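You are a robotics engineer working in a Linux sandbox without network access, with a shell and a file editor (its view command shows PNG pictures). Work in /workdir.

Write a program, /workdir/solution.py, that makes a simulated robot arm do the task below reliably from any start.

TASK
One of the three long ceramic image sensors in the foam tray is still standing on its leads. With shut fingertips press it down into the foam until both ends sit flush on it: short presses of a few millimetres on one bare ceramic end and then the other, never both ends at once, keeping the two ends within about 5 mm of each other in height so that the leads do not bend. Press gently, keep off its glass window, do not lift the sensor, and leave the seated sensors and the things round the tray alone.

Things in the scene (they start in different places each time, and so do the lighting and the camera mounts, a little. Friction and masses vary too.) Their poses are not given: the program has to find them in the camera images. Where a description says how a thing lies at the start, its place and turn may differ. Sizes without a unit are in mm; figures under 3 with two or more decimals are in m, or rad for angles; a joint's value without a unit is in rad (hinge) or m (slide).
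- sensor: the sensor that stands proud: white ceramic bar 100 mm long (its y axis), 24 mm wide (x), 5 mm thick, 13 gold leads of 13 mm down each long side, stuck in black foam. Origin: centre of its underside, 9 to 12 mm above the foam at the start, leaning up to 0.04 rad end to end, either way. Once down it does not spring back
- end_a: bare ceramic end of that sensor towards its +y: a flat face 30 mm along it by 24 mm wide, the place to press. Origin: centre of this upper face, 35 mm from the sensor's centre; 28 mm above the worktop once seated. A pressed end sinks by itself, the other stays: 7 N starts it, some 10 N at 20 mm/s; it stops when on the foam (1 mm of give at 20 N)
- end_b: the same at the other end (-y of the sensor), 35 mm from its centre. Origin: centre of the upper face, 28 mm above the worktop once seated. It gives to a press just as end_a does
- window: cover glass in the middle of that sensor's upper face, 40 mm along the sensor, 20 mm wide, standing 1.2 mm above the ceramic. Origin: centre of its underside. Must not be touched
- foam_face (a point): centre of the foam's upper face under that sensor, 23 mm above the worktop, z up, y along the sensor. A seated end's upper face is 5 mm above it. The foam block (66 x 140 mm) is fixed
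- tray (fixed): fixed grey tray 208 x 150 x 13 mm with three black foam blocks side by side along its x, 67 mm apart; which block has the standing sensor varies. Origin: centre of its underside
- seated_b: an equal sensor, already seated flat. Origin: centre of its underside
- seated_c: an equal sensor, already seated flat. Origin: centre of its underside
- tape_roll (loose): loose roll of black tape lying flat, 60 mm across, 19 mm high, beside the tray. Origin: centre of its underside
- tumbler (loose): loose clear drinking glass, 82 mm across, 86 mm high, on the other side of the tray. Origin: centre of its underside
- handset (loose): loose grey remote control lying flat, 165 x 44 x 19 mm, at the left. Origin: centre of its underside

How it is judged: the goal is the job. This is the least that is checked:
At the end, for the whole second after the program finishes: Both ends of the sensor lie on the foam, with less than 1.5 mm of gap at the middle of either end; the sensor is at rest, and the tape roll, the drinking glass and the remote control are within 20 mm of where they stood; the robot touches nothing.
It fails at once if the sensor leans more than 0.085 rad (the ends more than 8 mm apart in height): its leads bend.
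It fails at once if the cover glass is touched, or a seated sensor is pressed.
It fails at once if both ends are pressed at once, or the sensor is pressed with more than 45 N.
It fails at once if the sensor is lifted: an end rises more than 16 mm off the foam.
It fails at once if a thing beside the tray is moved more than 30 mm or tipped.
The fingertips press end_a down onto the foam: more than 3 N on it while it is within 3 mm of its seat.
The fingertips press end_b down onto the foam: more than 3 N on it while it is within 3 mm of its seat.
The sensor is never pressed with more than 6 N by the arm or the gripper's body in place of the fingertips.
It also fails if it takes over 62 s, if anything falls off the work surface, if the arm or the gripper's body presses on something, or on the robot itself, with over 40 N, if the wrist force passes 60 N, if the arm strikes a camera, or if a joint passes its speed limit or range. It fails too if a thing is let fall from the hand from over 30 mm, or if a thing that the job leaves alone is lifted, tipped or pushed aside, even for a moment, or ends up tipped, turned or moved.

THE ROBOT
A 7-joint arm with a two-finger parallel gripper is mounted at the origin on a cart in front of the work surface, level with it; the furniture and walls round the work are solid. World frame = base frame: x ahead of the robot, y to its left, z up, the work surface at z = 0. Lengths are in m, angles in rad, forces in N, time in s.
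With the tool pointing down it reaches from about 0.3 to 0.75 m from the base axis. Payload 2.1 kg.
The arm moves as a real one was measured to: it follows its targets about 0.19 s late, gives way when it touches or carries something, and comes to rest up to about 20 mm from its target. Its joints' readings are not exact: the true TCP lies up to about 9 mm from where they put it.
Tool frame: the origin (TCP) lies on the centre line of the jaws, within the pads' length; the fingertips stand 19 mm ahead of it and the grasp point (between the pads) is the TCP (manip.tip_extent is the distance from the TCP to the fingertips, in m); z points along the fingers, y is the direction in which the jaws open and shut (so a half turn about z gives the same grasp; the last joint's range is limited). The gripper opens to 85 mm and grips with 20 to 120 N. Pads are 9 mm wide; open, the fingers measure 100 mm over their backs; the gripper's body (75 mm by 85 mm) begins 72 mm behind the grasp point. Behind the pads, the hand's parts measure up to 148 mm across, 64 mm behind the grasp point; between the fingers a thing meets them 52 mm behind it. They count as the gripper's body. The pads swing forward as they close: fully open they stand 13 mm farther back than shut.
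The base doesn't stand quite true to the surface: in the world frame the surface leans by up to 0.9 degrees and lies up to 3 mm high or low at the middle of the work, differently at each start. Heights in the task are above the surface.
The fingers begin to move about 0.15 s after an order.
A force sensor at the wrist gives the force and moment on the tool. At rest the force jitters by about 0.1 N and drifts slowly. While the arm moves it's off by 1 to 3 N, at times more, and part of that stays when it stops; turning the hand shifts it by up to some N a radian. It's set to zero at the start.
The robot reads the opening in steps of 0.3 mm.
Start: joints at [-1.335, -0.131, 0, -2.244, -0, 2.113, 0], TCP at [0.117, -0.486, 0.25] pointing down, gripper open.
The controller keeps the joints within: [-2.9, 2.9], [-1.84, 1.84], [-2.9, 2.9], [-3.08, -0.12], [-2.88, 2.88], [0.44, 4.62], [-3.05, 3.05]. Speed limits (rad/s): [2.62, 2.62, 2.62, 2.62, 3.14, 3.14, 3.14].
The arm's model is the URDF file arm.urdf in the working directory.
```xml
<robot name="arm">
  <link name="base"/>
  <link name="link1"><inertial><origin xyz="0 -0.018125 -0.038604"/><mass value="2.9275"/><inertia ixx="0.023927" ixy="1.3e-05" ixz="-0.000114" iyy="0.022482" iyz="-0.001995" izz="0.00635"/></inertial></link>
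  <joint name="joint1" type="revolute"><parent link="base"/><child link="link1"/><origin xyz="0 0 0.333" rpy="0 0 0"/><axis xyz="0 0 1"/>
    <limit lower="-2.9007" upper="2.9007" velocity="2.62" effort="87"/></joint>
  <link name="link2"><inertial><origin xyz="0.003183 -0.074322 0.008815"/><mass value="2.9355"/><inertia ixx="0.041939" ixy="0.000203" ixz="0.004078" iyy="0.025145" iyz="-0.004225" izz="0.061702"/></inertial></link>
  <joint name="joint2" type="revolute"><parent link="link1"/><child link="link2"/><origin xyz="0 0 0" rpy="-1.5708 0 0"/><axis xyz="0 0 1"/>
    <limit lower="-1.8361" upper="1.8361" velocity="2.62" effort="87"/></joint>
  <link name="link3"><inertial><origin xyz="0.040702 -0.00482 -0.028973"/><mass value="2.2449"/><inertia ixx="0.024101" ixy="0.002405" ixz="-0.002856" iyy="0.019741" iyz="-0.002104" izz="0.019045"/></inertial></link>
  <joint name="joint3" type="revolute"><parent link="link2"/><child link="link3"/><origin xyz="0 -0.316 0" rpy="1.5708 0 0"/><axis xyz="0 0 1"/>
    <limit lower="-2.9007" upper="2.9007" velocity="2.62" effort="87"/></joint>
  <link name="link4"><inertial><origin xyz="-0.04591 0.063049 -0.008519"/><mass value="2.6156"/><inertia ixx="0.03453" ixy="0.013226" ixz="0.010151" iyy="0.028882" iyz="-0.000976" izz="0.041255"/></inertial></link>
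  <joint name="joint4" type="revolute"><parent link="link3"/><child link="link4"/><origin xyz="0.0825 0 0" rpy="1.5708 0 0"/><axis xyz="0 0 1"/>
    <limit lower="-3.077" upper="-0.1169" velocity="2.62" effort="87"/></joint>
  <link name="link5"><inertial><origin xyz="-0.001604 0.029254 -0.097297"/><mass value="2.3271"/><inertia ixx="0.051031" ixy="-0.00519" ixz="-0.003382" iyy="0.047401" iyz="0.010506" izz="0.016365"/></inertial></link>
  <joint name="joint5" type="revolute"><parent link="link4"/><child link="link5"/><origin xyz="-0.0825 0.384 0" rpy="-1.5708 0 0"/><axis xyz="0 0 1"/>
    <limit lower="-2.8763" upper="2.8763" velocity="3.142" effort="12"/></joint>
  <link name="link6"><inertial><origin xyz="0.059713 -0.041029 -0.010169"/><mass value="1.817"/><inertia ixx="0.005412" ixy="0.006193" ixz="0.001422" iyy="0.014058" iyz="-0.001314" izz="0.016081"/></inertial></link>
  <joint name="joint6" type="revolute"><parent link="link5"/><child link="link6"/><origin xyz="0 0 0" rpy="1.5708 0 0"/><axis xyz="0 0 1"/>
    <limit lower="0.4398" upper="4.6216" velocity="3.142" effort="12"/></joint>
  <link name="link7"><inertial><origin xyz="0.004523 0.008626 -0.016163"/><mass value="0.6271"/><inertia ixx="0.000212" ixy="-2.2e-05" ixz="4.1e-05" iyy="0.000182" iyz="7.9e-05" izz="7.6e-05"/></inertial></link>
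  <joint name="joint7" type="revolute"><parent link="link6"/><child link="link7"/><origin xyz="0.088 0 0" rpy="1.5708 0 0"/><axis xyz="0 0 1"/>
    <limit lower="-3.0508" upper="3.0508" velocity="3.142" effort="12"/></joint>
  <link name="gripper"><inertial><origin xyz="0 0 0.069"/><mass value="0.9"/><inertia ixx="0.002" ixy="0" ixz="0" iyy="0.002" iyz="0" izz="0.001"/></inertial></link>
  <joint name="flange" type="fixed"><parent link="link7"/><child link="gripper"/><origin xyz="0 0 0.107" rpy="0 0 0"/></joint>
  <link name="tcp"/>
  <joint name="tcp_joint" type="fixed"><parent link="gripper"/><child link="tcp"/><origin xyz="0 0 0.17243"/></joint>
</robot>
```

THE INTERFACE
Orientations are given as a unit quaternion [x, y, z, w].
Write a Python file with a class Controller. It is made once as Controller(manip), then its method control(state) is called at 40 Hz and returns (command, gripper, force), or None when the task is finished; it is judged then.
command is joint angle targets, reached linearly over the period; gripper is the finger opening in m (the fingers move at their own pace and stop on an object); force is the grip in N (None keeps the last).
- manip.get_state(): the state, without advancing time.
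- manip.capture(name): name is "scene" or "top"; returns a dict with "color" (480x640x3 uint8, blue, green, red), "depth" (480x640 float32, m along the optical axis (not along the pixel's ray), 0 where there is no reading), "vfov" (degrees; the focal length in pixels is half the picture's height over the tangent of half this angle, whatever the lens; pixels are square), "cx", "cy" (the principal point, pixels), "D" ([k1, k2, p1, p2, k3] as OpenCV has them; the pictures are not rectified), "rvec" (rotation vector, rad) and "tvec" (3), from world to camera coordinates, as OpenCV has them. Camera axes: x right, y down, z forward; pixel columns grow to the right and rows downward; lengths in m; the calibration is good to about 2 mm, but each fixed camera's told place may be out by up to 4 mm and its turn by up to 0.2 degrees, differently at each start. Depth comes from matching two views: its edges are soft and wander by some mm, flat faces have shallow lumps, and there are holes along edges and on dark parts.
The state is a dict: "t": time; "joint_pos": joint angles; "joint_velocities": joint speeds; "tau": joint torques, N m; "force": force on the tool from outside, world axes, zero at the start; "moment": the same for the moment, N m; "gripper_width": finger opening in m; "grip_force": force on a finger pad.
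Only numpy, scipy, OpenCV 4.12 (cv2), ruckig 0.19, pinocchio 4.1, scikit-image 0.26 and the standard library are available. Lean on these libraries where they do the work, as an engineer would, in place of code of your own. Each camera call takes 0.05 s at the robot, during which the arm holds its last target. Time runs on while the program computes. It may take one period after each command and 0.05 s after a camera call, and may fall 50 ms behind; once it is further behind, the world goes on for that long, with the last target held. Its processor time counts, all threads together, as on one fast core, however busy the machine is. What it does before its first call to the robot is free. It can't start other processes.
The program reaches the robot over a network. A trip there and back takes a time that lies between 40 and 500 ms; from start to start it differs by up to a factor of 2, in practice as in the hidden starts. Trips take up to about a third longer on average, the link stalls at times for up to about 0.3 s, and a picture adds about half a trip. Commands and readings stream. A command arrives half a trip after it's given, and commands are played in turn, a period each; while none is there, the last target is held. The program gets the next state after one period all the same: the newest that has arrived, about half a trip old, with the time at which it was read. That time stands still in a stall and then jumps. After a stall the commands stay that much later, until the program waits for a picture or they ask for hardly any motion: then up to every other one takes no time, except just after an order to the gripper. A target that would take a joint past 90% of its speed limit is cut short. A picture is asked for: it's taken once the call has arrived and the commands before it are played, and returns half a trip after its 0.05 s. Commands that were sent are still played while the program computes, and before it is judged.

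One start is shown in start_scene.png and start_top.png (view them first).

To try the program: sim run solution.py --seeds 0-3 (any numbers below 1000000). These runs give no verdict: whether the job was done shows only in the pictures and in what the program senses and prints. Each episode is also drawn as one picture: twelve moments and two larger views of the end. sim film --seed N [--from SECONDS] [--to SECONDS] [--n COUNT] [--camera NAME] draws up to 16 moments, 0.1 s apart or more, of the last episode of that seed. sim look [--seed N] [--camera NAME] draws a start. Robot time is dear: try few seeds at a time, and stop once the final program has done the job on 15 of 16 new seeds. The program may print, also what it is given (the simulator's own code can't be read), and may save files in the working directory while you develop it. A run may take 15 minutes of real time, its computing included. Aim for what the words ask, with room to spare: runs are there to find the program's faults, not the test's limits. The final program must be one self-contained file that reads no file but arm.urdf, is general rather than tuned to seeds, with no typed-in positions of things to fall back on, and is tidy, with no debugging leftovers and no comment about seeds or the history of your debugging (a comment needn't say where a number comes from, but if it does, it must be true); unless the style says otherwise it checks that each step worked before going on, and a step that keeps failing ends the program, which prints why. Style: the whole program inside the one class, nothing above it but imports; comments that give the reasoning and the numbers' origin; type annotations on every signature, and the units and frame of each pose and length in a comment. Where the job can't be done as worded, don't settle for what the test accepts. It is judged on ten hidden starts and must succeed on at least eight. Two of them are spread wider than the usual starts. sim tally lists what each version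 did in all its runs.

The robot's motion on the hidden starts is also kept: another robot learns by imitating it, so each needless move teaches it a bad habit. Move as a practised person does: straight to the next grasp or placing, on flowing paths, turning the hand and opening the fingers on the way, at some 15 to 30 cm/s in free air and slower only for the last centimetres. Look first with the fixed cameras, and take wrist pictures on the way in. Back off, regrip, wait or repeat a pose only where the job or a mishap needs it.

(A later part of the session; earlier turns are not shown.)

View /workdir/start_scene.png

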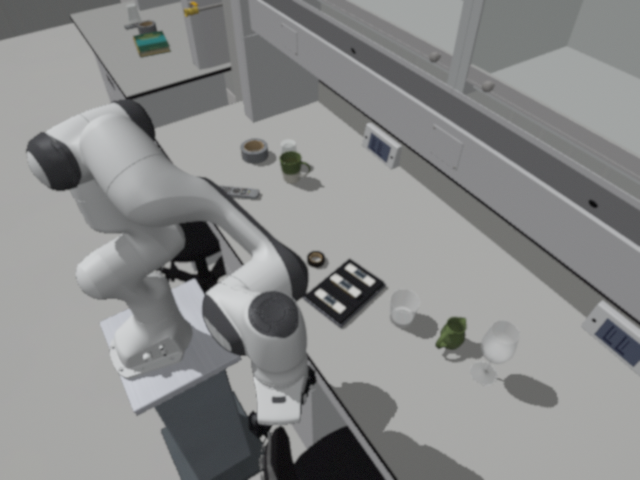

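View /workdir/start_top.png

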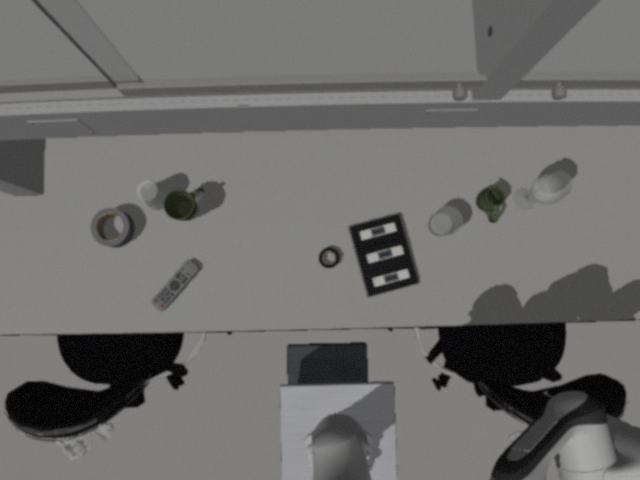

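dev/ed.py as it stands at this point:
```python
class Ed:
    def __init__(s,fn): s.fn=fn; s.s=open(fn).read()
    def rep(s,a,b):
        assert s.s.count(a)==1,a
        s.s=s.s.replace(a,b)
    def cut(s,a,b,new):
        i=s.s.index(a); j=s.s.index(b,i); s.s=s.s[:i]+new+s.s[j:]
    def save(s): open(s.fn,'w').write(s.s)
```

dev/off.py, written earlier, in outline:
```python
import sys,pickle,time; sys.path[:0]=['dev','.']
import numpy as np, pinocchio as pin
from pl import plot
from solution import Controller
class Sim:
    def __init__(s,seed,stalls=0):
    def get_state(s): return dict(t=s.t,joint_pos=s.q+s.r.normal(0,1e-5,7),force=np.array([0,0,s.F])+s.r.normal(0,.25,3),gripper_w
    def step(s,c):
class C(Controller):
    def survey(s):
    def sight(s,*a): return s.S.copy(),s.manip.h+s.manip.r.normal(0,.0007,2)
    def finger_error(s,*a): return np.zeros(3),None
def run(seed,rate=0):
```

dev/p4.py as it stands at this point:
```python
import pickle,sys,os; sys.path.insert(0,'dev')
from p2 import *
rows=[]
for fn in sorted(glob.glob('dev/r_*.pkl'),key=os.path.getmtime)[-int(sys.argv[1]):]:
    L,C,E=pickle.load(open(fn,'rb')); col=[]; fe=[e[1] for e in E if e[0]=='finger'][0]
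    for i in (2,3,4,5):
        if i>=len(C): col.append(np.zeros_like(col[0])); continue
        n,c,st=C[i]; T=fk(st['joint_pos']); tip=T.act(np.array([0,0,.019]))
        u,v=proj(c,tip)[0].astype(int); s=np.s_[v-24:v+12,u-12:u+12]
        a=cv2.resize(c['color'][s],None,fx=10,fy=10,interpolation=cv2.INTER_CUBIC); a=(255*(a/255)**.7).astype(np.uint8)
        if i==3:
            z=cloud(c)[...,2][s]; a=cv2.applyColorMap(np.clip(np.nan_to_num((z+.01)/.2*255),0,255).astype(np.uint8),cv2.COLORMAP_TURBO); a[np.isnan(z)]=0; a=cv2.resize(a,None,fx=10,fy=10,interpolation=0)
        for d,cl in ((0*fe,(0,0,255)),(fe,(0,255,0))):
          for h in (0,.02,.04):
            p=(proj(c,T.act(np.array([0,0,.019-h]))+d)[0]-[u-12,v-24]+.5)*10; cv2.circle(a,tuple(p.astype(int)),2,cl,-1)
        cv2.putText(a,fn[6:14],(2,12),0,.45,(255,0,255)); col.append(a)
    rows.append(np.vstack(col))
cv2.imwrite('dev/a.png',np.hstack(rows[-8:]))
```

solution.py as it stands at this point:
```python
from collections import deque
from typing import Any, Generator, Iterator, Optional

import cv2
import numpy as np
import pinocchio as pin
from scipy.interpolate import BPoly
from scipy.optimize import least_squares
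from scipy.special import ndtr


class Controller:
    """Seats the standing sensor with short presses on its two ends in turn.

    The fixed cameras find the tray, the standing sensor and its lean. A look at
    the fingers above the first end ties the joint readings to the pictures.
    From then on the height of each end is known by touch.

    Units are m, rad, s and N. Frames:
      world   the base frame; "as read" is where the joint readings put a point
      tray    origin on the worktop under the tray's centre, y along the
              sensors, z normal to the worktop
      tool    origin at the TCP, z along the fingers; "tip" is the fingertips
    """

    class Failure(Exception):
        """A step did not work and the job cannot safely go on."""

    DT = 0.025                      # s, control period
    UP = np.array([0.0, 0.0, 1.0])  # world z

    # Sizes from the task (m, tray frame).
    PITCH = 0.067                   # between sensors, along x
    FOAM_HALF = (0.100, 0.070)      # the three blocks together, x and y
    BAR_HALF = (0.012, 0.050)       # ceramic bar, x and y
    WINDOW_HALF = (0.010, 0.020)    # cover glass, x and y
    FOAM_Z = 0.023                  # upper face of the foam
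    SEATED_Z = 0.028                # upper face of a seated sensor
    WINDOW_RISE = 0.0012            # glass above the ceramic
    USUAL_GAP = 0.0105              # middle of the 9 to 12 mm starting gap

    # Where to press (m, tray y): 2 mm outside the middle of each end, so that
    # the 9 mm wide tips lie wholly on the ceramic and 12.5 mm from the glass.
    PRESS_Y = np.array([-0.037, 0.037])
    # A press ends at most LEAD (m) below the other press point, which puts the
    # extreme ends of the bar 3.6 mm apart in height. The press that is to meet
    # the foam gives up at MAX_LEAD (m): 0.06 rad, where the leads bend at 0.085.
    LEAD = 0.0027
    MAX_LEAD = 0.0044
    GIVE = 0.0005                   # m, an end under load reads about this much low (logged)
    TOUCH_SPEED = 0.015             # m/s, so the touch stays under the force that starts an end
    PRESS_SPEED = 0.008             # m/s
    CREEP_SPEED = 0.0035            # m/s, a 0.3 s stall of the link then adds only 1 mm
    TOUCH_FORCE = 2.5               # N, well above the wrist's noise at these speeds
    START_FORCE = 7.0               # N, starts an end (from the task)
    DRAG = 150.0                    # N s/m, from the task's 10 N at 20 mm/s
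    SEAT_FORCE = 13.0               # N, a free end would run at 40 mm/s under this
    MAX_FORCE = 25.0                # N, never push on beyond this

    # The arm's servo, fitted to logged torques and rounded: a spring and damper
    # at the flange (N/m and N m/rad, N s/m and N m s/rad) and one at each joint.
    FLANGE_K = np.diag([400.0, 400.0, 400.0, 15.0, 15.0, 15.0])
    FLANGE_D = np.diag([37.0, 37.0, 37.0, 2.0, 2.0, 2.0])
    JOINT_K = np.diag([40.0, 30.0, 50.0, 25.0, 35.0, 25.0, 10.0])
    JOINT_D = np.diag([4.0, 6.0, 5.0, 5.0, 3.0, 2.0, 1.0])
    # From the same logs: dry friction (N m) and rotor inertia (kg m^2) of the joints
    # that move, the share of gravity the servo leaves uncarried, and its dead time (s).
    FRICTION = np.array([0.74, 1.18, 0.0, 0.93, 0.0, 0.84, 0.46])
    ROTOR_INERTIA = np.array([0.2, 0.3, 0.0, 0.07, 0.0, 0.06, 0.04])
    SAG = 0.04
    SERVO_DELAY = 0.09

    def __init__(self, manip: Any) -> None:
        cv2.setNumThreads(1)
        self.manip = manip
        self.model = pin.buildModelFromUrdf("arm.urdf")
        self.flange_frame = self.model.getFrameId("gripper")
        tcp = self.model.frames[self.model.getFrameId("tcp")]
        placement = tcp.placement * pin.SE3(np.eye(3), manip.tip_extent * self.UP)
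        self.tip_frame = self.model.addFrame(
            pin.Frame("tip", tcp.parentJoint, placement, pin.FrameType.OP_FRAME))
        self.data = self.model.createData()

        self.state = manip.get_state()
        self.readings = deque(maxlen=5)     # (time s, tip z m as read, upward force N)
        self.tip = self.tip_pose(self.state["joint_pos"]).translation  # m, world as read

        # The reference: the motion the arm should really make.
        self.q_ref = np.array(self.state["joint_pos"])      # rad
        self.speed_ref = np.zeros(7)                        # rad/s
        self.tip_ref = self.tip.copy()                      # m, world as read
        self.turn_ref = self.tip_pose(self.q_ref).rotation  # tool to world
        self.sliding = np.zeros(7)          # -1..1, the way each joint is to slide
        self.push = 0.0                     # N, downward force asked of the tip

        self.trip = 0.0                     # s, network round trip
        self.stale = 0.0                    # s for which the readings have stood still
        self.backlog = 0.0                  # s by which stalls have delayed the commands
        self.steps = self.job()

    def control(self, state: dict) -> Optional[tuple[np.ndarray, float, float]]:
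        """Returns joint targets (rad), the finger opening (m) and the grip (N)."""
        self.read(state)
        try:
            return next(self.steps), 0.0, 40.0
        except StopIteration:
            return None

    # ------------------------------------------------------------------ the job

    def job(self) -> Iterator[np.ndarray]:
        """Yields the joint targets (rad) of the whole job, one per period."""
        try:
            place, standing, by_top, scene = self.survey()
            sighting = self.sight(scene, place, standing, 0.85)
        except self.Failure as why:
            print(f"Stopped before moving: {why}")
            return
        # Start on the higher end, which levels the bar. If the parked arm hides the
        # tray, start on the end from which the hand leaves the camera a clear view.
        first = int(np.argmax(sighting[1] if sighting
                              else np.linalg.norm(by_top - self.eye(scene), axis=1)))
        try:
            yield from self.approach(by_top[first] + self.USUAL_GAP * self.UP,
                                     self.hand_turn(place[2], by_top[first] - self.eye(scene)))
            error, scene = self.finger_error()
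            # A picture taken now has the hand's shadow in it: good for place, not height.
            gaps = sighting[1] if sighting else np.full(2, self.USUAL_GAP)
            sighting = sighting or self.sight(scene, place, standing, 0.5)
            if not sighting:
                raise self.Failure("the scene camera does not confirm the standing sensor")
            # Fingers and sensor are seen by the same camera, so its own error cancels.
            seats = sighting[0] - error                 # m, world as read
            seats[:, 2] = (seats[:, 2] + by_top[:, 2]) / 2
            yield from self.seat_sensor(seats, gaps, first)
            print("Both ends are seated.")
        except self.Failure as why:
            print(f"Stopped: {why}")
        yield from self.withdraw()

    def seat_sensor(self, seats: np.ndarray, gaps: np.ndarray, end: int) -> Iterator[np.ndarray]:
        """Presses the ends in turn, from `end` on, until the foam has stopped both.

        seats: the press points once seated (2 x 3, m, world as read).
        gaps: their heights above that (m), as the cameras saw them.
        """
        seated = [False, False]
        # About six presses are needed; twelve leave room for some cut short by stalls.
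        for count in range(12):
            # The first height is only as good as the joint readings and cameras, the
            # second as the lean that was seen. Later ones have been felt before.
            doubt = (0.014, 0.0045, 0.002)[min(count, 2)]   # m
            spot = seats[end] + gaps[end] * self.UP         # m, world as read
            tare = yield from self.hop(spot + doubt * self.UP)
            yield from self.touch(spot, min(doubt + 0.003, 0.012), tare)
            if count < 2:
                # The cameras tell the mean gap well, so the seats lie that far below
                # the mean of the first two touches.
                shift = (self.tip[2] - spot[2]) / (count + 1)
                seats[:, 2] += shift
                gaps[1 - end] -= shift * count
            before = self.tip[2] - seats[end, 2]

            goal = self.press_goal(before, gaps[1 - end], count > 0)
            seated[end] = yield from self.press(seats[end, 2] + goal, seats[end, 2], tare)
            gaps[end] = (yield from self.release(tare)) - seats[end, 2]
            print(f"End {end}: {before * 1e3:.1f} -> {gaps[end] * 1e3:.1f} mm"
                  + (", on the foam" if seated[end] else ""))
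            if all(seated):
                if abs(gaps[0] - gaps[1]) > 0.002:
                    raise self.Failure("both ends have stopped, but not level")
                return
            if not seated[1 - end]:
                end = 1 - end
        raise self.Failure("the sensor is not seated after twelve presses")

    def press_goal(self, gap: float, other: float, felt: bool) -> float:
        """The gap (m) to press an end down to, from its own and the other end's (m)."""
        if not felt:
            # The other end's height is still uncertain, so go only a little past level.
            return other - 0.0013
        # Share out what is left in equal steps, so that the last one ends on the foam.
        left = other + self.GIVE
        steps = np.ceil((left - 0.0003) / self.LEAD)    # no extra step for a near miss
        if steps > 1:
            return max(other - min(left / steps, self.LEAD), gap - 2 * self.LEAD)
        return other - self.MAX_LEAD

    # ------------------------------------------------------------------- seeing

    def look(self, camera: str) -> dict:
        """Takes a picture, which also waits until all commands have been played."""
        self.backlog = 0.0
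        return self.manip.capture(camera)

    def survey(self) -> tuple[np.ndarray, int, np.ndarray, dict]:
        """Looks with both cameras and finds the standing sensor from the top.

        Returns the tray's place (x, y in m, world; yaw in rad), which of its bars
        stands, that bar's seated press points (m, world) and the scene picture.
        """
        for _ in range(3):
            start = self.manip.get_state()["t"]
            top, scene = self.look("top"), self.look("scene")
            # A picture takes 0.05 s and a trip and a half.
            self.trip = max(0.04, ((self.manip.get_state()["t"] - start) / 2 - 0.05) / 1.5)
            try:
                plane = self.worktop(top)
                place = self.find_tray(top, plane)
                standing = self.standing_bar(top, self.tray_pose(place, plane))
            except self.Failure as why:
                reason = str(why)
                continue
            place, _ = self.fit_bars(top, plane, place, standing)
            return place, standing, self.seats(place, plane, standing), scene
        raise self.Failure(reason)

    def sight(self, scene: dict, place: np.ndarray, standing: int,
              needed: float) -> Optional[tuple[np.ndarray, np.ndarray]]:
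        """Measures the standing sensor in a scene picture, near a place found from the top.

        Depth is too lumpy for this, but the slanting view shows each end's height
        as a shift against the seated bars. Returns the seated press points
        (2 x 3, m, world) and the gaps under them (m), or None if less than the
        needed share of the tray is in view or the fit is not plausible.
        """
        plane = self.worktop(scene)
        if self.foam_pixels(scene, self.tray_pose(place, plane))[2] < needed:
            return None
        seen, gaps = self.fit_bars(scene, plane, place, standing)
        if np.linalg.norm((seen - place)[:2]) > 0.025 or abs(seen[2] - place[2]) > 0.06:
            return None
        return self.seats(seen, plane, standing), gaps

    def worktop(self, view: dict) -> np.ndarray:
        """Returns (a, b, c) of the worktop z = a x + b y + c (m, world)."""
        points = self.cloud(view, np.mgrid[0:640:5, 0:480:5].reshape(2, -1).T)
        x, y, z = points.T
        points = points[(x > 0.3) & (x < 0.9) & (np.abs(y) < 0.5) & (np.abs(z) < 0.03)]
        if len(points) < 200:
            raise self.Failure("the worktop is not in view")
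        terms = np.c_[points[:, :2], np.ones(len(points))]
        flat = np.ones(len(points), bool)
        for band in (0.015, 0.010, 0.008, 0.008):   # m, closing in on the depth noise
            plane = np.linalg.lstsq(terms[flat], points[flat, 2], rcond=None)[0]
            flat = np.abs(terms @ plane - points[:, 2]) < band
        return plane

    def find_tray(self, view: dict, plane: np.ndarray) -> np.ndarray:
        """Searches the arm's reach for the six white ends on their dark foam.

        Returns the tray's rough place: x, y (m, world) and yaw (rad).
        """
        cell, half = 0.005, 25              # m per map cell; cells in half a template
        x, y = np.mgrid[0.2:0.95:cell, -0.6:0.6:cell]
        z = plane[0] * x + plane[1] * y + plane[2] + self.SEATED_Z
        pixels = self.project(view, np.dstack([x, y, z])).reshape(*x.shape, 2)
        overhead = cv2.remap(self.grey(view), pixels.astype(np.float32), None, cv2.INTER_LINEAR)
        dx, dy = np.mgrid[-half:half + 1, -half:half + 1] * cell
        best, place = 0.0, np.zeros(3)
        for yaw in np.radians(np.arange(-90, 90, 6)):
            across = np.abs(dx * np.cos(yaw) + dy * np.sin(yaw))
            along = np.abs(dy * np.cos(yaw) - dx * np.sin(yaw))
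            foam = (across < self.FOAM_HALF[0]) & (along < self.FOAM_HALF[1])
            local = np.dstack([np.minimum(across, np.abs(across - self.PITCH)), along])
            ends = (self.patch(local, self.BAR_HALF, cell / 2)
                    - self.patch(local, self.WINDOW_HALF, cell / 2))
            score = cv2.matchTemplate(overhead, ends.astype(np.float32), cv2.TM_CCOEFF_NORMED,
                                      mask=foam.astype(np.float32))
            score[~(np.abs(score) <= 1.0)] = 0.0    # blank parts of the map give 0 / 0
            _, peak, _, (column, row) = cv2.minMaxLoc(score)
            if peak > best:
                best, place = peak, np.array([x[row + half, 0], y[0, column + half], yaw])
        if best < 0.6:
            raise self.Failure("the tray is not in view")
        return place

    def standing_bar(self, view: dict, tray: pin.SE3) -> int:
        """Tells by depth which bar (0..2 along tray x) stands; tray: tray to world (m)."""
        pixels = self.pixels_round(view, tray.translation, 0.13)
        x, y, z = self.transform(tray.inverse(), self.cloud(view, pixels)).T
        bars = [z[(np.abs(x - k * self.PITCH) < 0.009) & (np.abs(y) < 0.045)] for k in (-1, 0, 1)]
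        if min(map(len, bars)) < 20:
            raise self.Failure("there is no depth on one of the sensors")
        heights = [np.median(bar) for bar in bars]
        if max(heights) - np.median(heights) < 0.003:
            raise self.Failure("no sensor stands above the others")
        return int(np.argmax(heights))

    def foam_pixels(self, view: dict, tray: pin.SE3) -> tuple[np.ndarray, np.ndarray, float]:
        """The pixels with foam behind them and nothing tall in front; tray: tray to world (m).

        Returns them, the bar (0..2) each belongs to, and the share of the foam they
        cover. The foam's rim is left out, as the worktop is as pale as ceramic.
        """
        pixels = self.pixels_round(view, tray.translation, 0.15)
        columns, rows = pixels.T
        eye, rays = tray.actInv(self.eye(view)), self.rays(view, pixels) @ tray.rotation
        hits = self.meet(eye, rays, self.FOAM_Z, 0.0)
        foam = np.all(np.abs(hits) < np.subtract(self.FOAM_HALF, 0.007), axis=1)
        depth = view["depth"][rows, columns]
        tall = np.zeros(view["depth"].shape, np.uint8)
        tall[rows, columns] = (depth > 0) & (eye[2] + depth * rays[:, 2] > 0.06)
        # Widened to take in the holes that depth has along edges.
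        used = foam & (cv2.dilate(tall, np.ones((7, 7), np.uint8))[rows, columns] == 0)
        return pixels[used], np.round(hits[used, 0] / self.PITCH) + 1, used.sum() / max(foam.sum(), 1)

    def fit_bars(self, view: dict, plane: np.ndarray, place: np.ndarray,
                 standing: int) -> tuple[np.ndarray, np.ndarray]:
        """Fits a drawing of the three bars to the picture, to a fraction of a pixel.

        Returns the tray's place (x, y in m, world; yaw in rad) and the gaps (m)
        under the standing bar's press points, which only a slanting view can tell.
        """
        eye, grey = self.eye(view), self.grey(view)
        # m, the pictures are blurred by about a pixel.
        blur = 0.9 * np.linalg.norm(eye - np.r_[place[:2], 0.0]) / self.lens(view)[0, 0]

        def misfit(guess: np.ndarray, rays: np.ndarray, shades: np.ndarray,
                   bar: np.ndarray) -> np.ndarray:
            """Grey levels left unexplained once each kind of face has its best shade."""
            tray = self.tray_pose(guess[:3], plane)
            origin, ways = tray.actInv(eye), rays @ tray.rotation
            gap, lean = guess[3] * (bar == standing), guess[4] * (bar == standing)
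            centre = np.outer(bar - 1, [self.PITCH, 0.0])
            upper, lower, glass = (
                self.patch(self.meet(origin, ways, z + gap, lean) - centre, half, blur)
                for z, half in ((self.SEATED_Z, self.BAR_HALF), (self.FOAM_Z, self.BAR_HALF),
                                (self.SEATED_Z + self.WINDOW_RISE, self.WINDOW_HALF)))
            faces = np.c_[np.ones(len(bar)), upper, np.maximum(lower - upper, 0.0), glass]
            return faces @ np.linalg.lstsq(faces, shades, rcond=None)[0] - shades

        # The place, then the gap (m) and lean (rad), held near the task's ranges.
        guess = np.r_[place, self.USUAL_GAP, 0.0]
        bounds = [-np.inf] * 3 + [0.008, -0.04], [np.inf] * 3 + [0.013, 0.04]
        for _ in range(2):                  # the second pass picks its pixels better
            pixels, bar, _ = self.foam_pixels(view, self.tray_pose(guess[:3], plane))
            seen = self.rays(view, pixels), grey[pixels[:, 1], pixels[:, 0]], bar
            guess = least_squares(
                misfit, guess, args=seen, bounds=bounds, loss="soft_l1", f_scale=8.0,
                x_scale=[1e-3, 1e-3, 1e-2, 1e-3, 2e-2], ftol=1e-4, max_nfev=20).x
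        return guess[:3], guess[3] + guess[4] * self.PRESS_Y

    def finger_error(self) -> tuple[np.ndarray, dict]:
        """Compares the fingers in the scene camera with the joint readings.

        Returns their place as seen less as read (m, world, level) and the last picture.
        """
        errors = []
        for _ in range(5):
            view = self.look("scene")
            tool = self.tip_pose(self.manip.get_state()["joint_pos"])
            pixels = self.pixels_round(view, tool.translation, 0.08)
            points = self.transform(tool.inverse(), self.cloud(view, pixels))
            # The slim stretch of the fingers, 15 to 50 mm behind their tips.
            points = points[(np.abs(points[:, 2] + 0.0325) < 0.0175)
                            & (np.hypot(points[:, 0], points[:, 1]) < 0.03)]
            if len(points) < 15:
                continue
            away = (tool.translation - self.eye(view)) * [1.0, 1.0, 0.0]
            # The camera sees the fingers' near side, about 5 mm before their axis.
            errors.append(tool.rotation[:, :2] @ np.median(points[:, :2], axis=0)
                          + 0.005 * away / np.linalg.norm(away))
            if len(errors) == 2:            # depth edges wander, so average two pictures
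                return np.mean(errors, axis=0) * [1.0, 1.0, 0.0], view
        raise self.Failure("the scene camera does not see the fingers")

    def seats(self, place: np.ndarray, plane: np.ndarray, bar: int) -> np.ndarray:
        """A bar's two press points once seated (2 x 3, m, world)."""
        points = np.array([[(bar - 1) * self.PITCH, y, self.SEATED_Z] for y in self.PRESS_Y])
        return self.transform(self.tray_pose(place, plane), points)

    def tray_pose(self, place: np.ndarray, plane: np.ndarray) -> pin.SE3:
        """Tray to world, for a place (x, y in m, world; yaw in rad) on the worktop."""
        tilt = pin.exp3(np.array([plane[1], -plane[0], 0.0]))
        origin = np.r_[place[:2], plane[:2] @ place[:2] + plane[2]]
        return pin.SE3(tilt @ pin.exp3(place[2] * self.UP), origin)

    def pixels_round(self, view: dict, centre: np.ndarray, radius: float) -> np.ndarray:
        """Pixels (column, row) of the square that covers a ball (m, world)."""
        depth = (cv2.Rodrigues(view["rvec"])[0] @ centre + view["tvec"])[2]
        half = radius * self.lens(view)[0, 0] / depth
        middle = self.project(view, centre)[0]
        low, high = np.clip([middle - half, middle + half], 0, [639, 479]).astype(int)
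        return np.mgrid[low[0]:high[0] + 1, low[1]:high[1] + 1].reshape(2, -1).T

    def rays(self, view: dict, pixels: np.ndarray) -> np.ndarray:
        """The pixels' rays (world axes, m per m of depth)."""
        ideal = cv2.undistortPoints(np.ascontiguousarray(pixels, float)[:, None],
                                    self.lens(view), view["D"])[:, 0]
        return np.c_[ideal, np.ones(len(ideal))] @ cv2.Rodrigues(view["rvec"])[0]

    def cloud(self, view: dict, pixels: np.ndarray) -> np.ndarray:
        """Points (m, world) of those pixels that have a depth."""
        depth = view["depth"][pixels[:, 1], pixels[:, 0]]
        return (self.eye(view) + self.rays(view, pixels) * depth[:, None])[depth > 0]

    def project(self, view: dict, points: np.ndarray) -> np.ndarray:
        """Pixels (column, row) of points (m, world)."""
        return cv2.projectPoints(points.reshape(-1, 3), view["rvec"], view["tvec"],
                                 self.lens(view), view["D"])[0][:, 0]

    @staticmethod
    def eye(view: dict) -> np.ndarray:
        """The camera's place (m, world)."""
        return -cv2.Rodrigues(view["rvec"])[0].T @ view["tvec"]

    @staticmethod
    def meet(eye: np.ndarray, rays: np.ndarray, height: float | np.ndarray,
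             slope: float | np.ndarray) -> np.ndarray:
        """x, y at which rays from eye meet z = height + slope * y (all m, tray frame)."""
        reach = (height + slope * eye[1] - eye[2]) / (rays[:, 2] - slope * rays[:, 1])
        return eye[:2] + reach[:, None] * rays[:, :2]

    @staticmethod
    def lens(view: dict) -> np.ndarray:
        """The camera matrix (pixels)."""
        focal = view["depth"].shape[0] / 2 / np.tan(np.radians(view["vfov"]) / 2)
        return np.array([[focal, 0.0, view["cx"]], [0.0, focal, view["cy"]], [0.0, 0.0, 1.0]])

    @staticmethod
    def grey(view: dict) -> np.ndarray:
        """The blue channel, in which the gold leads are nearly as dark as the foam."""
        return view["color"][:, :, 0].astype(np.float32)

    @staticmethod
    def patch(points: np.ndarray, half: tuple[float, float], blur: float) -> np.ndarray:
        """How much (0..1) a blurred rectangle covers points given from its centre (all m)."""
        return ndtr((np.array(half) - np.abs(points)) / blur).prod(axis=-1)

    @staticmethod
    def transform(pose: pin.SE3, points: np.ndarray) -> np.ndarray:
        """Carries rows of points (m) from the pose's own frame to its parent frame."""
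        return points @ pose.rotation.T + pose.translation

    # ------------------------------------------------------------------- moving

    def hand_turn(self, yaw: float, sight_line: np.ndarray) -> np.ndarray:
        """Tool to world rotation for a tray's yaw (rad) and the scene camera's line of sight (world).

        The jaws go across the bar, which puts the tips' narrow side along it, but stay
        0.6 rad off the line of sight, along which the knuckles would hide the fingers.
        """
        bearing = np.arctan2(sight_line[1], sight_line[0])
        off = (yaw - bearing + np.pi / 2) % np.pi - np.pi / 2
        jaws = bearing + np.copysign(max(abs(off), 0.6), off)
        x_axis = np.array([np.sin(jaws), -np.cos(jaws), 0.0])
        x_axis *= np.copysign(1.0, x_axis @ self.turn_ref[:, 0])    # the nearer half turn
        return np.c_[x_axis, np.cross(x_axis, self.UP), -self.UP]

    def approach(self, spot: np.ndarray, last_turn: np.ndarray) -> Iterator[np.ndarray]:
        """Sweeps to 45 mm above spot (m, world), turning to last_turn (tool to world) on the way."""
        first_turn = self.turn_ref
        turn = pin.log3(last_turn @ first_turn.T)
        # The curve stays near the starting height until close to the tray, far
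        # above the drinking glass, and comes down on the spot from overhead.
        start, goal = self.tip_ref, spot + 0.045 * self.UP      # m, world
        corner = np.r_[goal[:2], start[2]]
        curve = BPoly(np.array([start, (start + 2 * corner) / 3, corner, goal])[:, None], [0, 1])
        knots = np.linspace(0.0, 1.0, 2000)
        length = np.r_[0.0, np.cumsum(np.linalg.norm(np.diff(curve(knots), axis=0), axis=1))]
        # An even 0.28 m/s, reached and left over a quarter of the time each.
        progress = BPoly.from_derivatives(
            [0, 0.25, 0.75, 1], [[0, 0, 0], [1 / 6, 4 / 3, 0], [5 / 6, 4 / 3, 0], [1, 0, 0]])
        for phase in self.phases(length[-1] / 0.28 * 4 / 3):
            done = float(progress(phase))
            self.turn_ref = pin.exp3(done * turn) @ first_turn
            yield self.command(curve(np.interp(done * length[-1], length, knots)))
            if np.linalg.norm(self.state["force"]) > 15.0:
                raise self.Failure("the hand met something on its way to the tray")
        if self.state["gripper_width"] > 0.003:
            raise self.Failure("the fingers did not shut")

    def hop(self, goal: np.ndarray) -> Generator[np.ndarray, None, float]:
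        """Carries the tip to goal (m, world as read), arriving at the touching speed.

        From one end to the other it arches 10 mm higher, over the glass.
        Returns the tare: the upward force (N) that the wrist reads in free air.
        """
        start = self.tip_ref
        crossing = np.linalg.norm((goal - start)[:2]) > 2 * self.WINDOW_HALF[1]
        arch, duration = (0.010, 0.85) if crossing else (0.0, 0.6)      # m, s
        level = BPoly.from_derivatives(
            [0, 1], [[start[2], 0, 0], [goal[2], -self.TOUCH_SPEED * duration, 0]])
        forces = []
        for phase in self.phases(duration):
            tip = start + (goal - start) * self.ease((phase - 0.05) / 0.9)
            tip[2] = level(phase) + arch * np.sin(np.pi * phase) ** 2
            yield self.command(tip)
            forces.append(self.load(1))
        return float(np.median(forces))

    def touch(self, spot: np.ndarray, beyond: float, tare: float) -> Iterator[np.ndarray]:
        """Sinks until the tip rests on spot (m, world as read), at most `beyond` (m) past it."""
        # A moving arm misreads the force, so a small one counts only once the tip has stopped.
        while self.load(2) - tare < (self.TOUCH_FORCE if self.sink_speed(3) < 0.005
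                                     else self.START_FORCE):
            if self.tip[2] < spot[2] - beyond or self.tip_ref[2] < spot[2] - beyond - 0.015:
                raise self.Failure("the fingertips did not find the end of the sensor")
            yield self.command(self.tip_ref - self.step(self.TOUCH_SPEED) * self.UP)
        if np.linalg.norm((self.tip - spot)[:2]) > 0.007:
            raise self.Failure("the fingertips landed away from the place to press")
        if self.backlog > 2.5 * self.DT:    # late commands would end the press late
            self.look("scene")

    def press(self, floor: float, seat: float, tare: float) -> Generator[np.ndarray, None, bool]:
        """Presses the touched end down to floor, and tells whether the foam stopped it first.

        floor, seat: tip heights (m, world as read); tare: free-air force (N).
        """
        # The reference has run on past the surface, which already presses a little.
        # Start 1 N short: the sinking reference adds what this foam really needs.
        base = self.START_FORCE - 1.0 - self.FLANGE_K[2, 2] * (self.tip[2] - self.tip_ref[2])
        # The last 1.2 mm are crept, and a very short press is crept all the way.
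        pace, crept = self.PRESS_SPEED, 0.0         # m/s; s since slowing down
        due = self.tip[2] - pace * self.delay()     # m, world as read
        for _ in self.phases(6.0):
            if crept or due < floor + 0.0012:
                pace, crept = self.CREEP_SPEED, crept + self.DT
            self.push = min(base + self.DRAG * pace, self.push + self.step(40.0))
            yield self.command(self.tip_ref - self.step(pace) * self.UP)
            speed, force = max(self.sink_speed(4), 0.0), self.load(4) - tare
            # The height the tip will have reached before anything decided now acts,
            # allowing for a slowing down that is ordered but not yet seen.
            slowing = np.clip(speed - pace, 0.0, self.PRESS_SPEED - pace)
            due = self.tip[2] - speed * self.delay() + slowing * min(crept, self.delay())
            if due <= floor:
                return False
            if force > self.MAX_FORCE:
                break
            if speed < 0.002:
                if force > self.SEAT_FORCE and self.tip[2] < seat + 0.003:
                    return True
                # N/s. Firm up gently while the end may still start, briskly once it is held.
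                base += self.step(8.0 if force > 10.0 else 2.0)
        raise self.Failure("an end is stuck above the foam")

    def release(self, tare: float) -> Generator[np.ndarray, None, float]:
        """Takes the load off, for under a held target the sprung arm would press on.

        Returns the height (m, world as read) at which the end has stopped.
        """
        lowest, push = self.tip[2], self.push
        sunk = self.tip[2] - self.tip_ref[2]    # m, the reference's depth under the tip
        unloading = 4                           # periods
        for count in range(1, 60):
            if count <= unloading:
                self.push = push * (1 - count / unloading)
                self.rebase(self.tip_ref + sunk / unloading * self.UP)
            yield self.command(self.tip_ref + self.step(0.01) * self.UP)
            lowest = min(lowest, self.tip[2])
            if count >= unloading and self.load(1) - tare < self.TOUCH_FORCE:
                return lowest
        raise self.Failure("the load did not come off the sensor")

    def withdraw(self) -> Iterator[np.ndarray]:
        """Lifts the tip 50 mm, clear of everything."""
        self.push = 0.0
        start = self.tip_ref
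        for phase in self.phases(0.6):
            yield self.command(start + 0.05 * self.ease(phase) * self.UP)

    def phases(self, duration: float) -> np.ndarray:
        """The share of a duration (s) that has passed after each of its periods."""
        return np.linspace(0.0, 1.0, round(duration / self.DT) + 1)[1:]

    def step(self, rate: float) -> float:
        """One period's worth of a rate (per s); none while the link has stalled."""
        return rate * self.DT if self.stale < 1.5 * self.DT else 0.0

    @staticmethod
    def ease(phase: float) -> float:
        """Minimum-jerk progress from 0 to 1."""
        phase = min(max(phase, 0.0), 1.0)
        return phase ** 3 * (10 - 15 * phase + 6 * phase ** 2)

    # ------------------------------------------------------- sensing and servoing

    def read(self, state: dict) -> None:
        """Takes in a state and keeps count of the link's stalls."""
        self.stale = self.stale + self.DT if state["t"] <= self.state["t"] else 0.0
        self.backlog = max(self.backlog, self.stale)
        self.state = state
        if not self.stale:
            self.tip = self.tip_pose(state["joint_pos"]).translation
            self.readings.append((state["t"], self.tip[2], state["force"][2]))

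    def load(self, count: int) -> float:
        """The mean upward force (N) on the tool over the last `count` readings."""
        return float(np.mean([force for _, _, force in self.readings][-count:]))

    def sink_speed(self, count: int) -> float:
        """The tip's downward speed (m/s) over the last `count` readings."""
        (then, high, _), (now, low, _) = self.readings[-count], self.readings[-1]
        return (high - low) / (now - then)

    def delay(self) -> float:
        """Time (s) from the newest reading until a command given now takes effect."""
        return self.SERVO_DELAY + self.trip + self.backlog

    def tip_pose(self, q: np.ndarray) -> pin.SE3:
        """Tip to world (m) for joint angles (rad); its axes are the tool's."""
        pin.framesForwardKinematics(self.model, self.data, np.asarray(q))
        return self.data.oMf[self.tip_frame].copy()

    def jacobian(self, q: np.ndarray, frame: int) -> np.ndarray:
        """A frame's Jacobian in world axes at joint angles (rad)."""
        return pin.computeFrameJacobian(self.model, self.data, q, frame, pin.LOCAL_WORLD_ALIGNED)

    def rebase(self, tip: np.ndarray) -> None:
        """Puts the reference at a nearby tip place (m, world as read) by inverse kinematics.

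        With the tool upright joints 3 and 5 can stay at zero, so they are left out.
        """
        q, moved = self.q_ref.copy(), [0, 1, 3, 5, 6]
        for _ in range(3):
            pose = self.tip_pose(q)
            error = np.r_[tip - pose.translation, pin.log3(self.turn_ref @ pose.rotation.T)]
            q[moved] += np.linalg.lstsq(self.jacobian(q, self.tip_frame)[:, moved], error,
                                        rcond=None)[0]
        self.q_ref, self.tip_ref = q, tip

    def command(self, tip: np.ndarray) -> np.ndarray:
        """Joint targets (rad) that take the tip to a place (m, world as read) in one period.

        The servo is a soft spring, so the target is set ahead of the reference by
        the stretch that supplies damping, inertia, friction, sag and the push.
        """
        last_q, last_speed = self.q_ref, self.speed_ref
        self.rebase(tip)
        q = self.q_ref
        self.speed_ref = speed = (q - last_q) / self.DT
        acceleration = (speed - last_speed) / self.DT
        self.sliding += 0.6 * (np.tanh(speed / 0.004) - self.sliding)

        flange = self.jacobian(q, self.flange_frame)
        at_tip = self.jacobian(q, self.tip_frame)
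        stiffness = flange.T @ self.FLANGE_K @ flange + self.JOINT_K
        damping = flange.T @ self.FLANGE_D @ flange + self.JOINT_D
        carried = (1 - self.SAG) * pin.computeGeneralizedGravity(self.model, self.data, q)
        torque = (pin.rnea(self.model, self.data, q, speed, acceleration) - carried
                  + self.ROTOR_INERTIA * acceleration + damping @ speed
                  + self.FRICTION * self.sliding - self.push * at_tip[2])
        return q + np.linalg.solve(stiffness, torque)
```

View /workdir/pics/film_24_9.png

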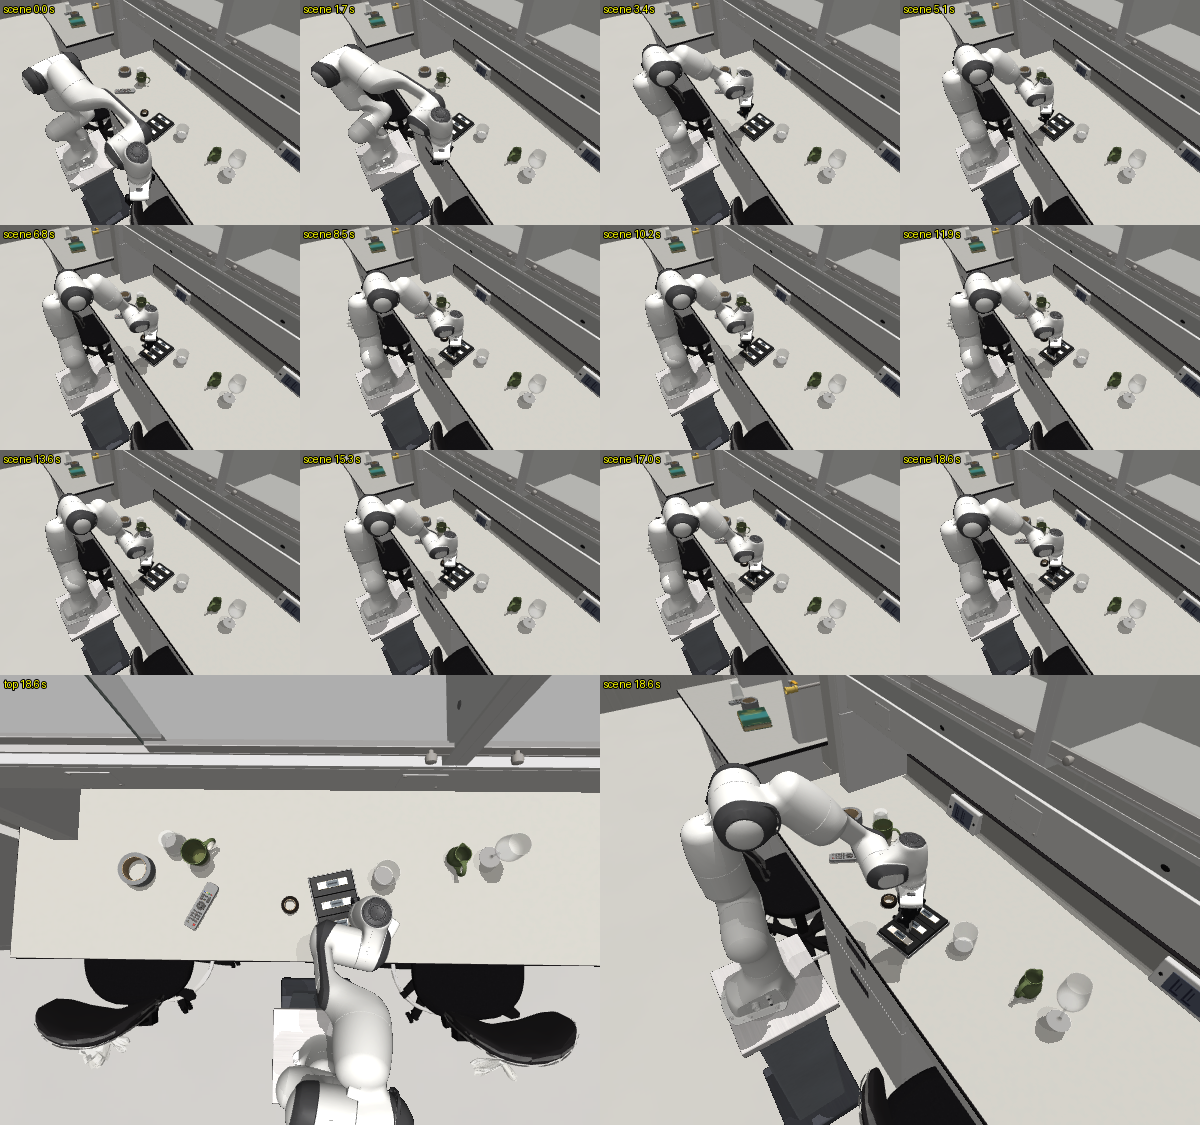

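```bash
cd /workdir; PYTHONPATH=dev python3 - <<'E'
from ed import *
e=Ed('solution.py')
e.rep("the scene camera does not confirm the standing sensor","the scene camera does not confirm the tray's place")
e.rep('''"""Tool to world rotation for a tray's yaw (rad) and the scene camera's line of sight (world).''','''"""Tool to world, given the tray's yaw (rad) and the scene camera's sight line (m, world).''')
e.rep('''"""Sweeps to 45 mm above spot (m, world), turning to last_turn (tool to world) on the way."""''','''"""Sweeps to 45 mm above spot (m, world) while turning to last_turn (tool to world)."""''')
e.rep('''        return pixels[used], np.round(hits[used, 0] / self.PITCH) + 1, used.sum() / max(foam.sum(), 1)''','''        bar = np.round(hits[used, 0] / self.PITCH) + 1
        return pixels[used], bar, used.sum() / max(foam.sum(), 1)''')
e.rep("# A press ends at most LEAD (m)","# A press aims at most LEAD (m)")
e.save()
E
awk 'length>100' solution.py
export OMP_NUM_THREADS=1; python3 - <<'E'
import sys,glob; sys.path[:0]=['dev','.']
from off import Sim,pickle,np
src=open('solution.py').read().replace("        if best < 0.6:","        print('peak %.2f'%best,end=' ')\n        if best < 0.6:").replace("        if max(heights) -","        print((np.array(heights)*1e3).round(1))\n        if max(heights) -")
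exec(src); c=Controller(Sim(0))
for f in glob.glob('dev/r_*.pkl'):
    L,C,E=pickle.load(open(f,'rb')); top=C[0][1]; pl=c.worktop(top); c.standing_bar(top,c.tray_pose(c.find_tray(top,pl),pl))
E
python3 dev/off.py 0 1 0 | grep -q Both && sim run solution.py --seeds 100-103
```

```text
peak 0.91 [25.9 37.5 30. ]
peak 0.92 [29.6 38.6 29. ]
peak 0.89 [27.6 38.5 27.7]
peak 0.86 [37.8 27.4 26.8]
peak 0.88 [27.1 28.5 38.7]
peak 0.90 [37.8 29.6 26.4]
peak 0.90 [38.1 27.1 28.9]
peak 0.90 [28.  37.4 26.1]
peak 0.93 [26.9 27.2 40.6]
peak 0.89 [28.1 37.7 28.2]
peak 0.87 [27.3 38.9 27.5]
seed 100: ran (20.07 s, 0.28 s of it while the program computed)
  peaks (forces smoothed over 0.04 s; joint_speed as a share of its limit): {'wrist_N': 15.33, 'joint_speed': 0.28}
  printed:
    End 0: 11.6 -> 8.3 mm
    End 1: 10.8 -> 5.3 mm
    End 0: 8.6 -> 3.7 mm
    End 1: 5.6 -> 1.8 mm
    End 0: 4.3 -> -1.0 mm, on the foam
    End 1: 2.2 -> -1.1 mm, on the foam
    Both ends are seated.
seed 101: ran (20.65 s, 0.25 s of it while the program computed)
  peaks (forces smoothed over 0.04 s; joint_speed as a share of its limit): {'wrist_N': 14.8, 'joint_speed': 0.25}
  printed:
    End 0: 10.8 -> 9.3 mm
    End 1: 10.5 -> 7.1 mm
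    End 0: 10.0 -> 4.6 mm
    End 1: 7.8 -> 2.4 mm
    End 0: 5.2 -> -0.6 mm, on the foam
    End 1: 3.1 -> -1.1 mm, on the foam
    Both ends are seated.
seed 102: ran (20.84 s, 0.24 s of it while the program computed)
  peaks (forces smoothed over 0.04 s; joint_speed as a share of its limit): {'wrist_N': 15.2, 'joint_speed': 0.26}
  printed:
    End 1: 11.0 -> 9.2 mm
    End 0: 11.3 -> 6.8 mm
    End 1: 9.2 -> 4.8 mm
    End 0: 7.3 -> 2.4 mm
    End 1: 5.4 -> -1.5 mm, on the foam
    End 0: 3.2 -> -0.6 mm, on the foam
    Both ends are seated.
seed 103: ran (21.42 s, 0.23 s of it while the program computed)
  peaks (forces smoothed over 0.04 s; joint_speed as a share of its limit): {'wrist_N': 14.85, 'joint_speed': 0.29}
  printed:
    End 1: 10.5 -> 8.5 mm
    End 0: 10.2 -> 6.5 mm
    End 1: 9.1 -> 4.3 mm
    End 0: 6.9 -> 2.3 mm
    End 1: 4.7 -> -2.2 mm
    End 0: 2.8 -> -1.0 mm, on the foam
    End 1: -1.3 -> -1.8 mm, on the foam
    Both ends are seated.
seed 100 drawn, picture: /workdir/pics/film_28_100.png
seed 101 drawn, picture: /workdir/pics/film_28_101.png
seed 102 drawn, picture: /workdir/pics/film_28_102.png
seed 103 drawn, picture: /workdir/pics/film_28_103.png
4 run
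```

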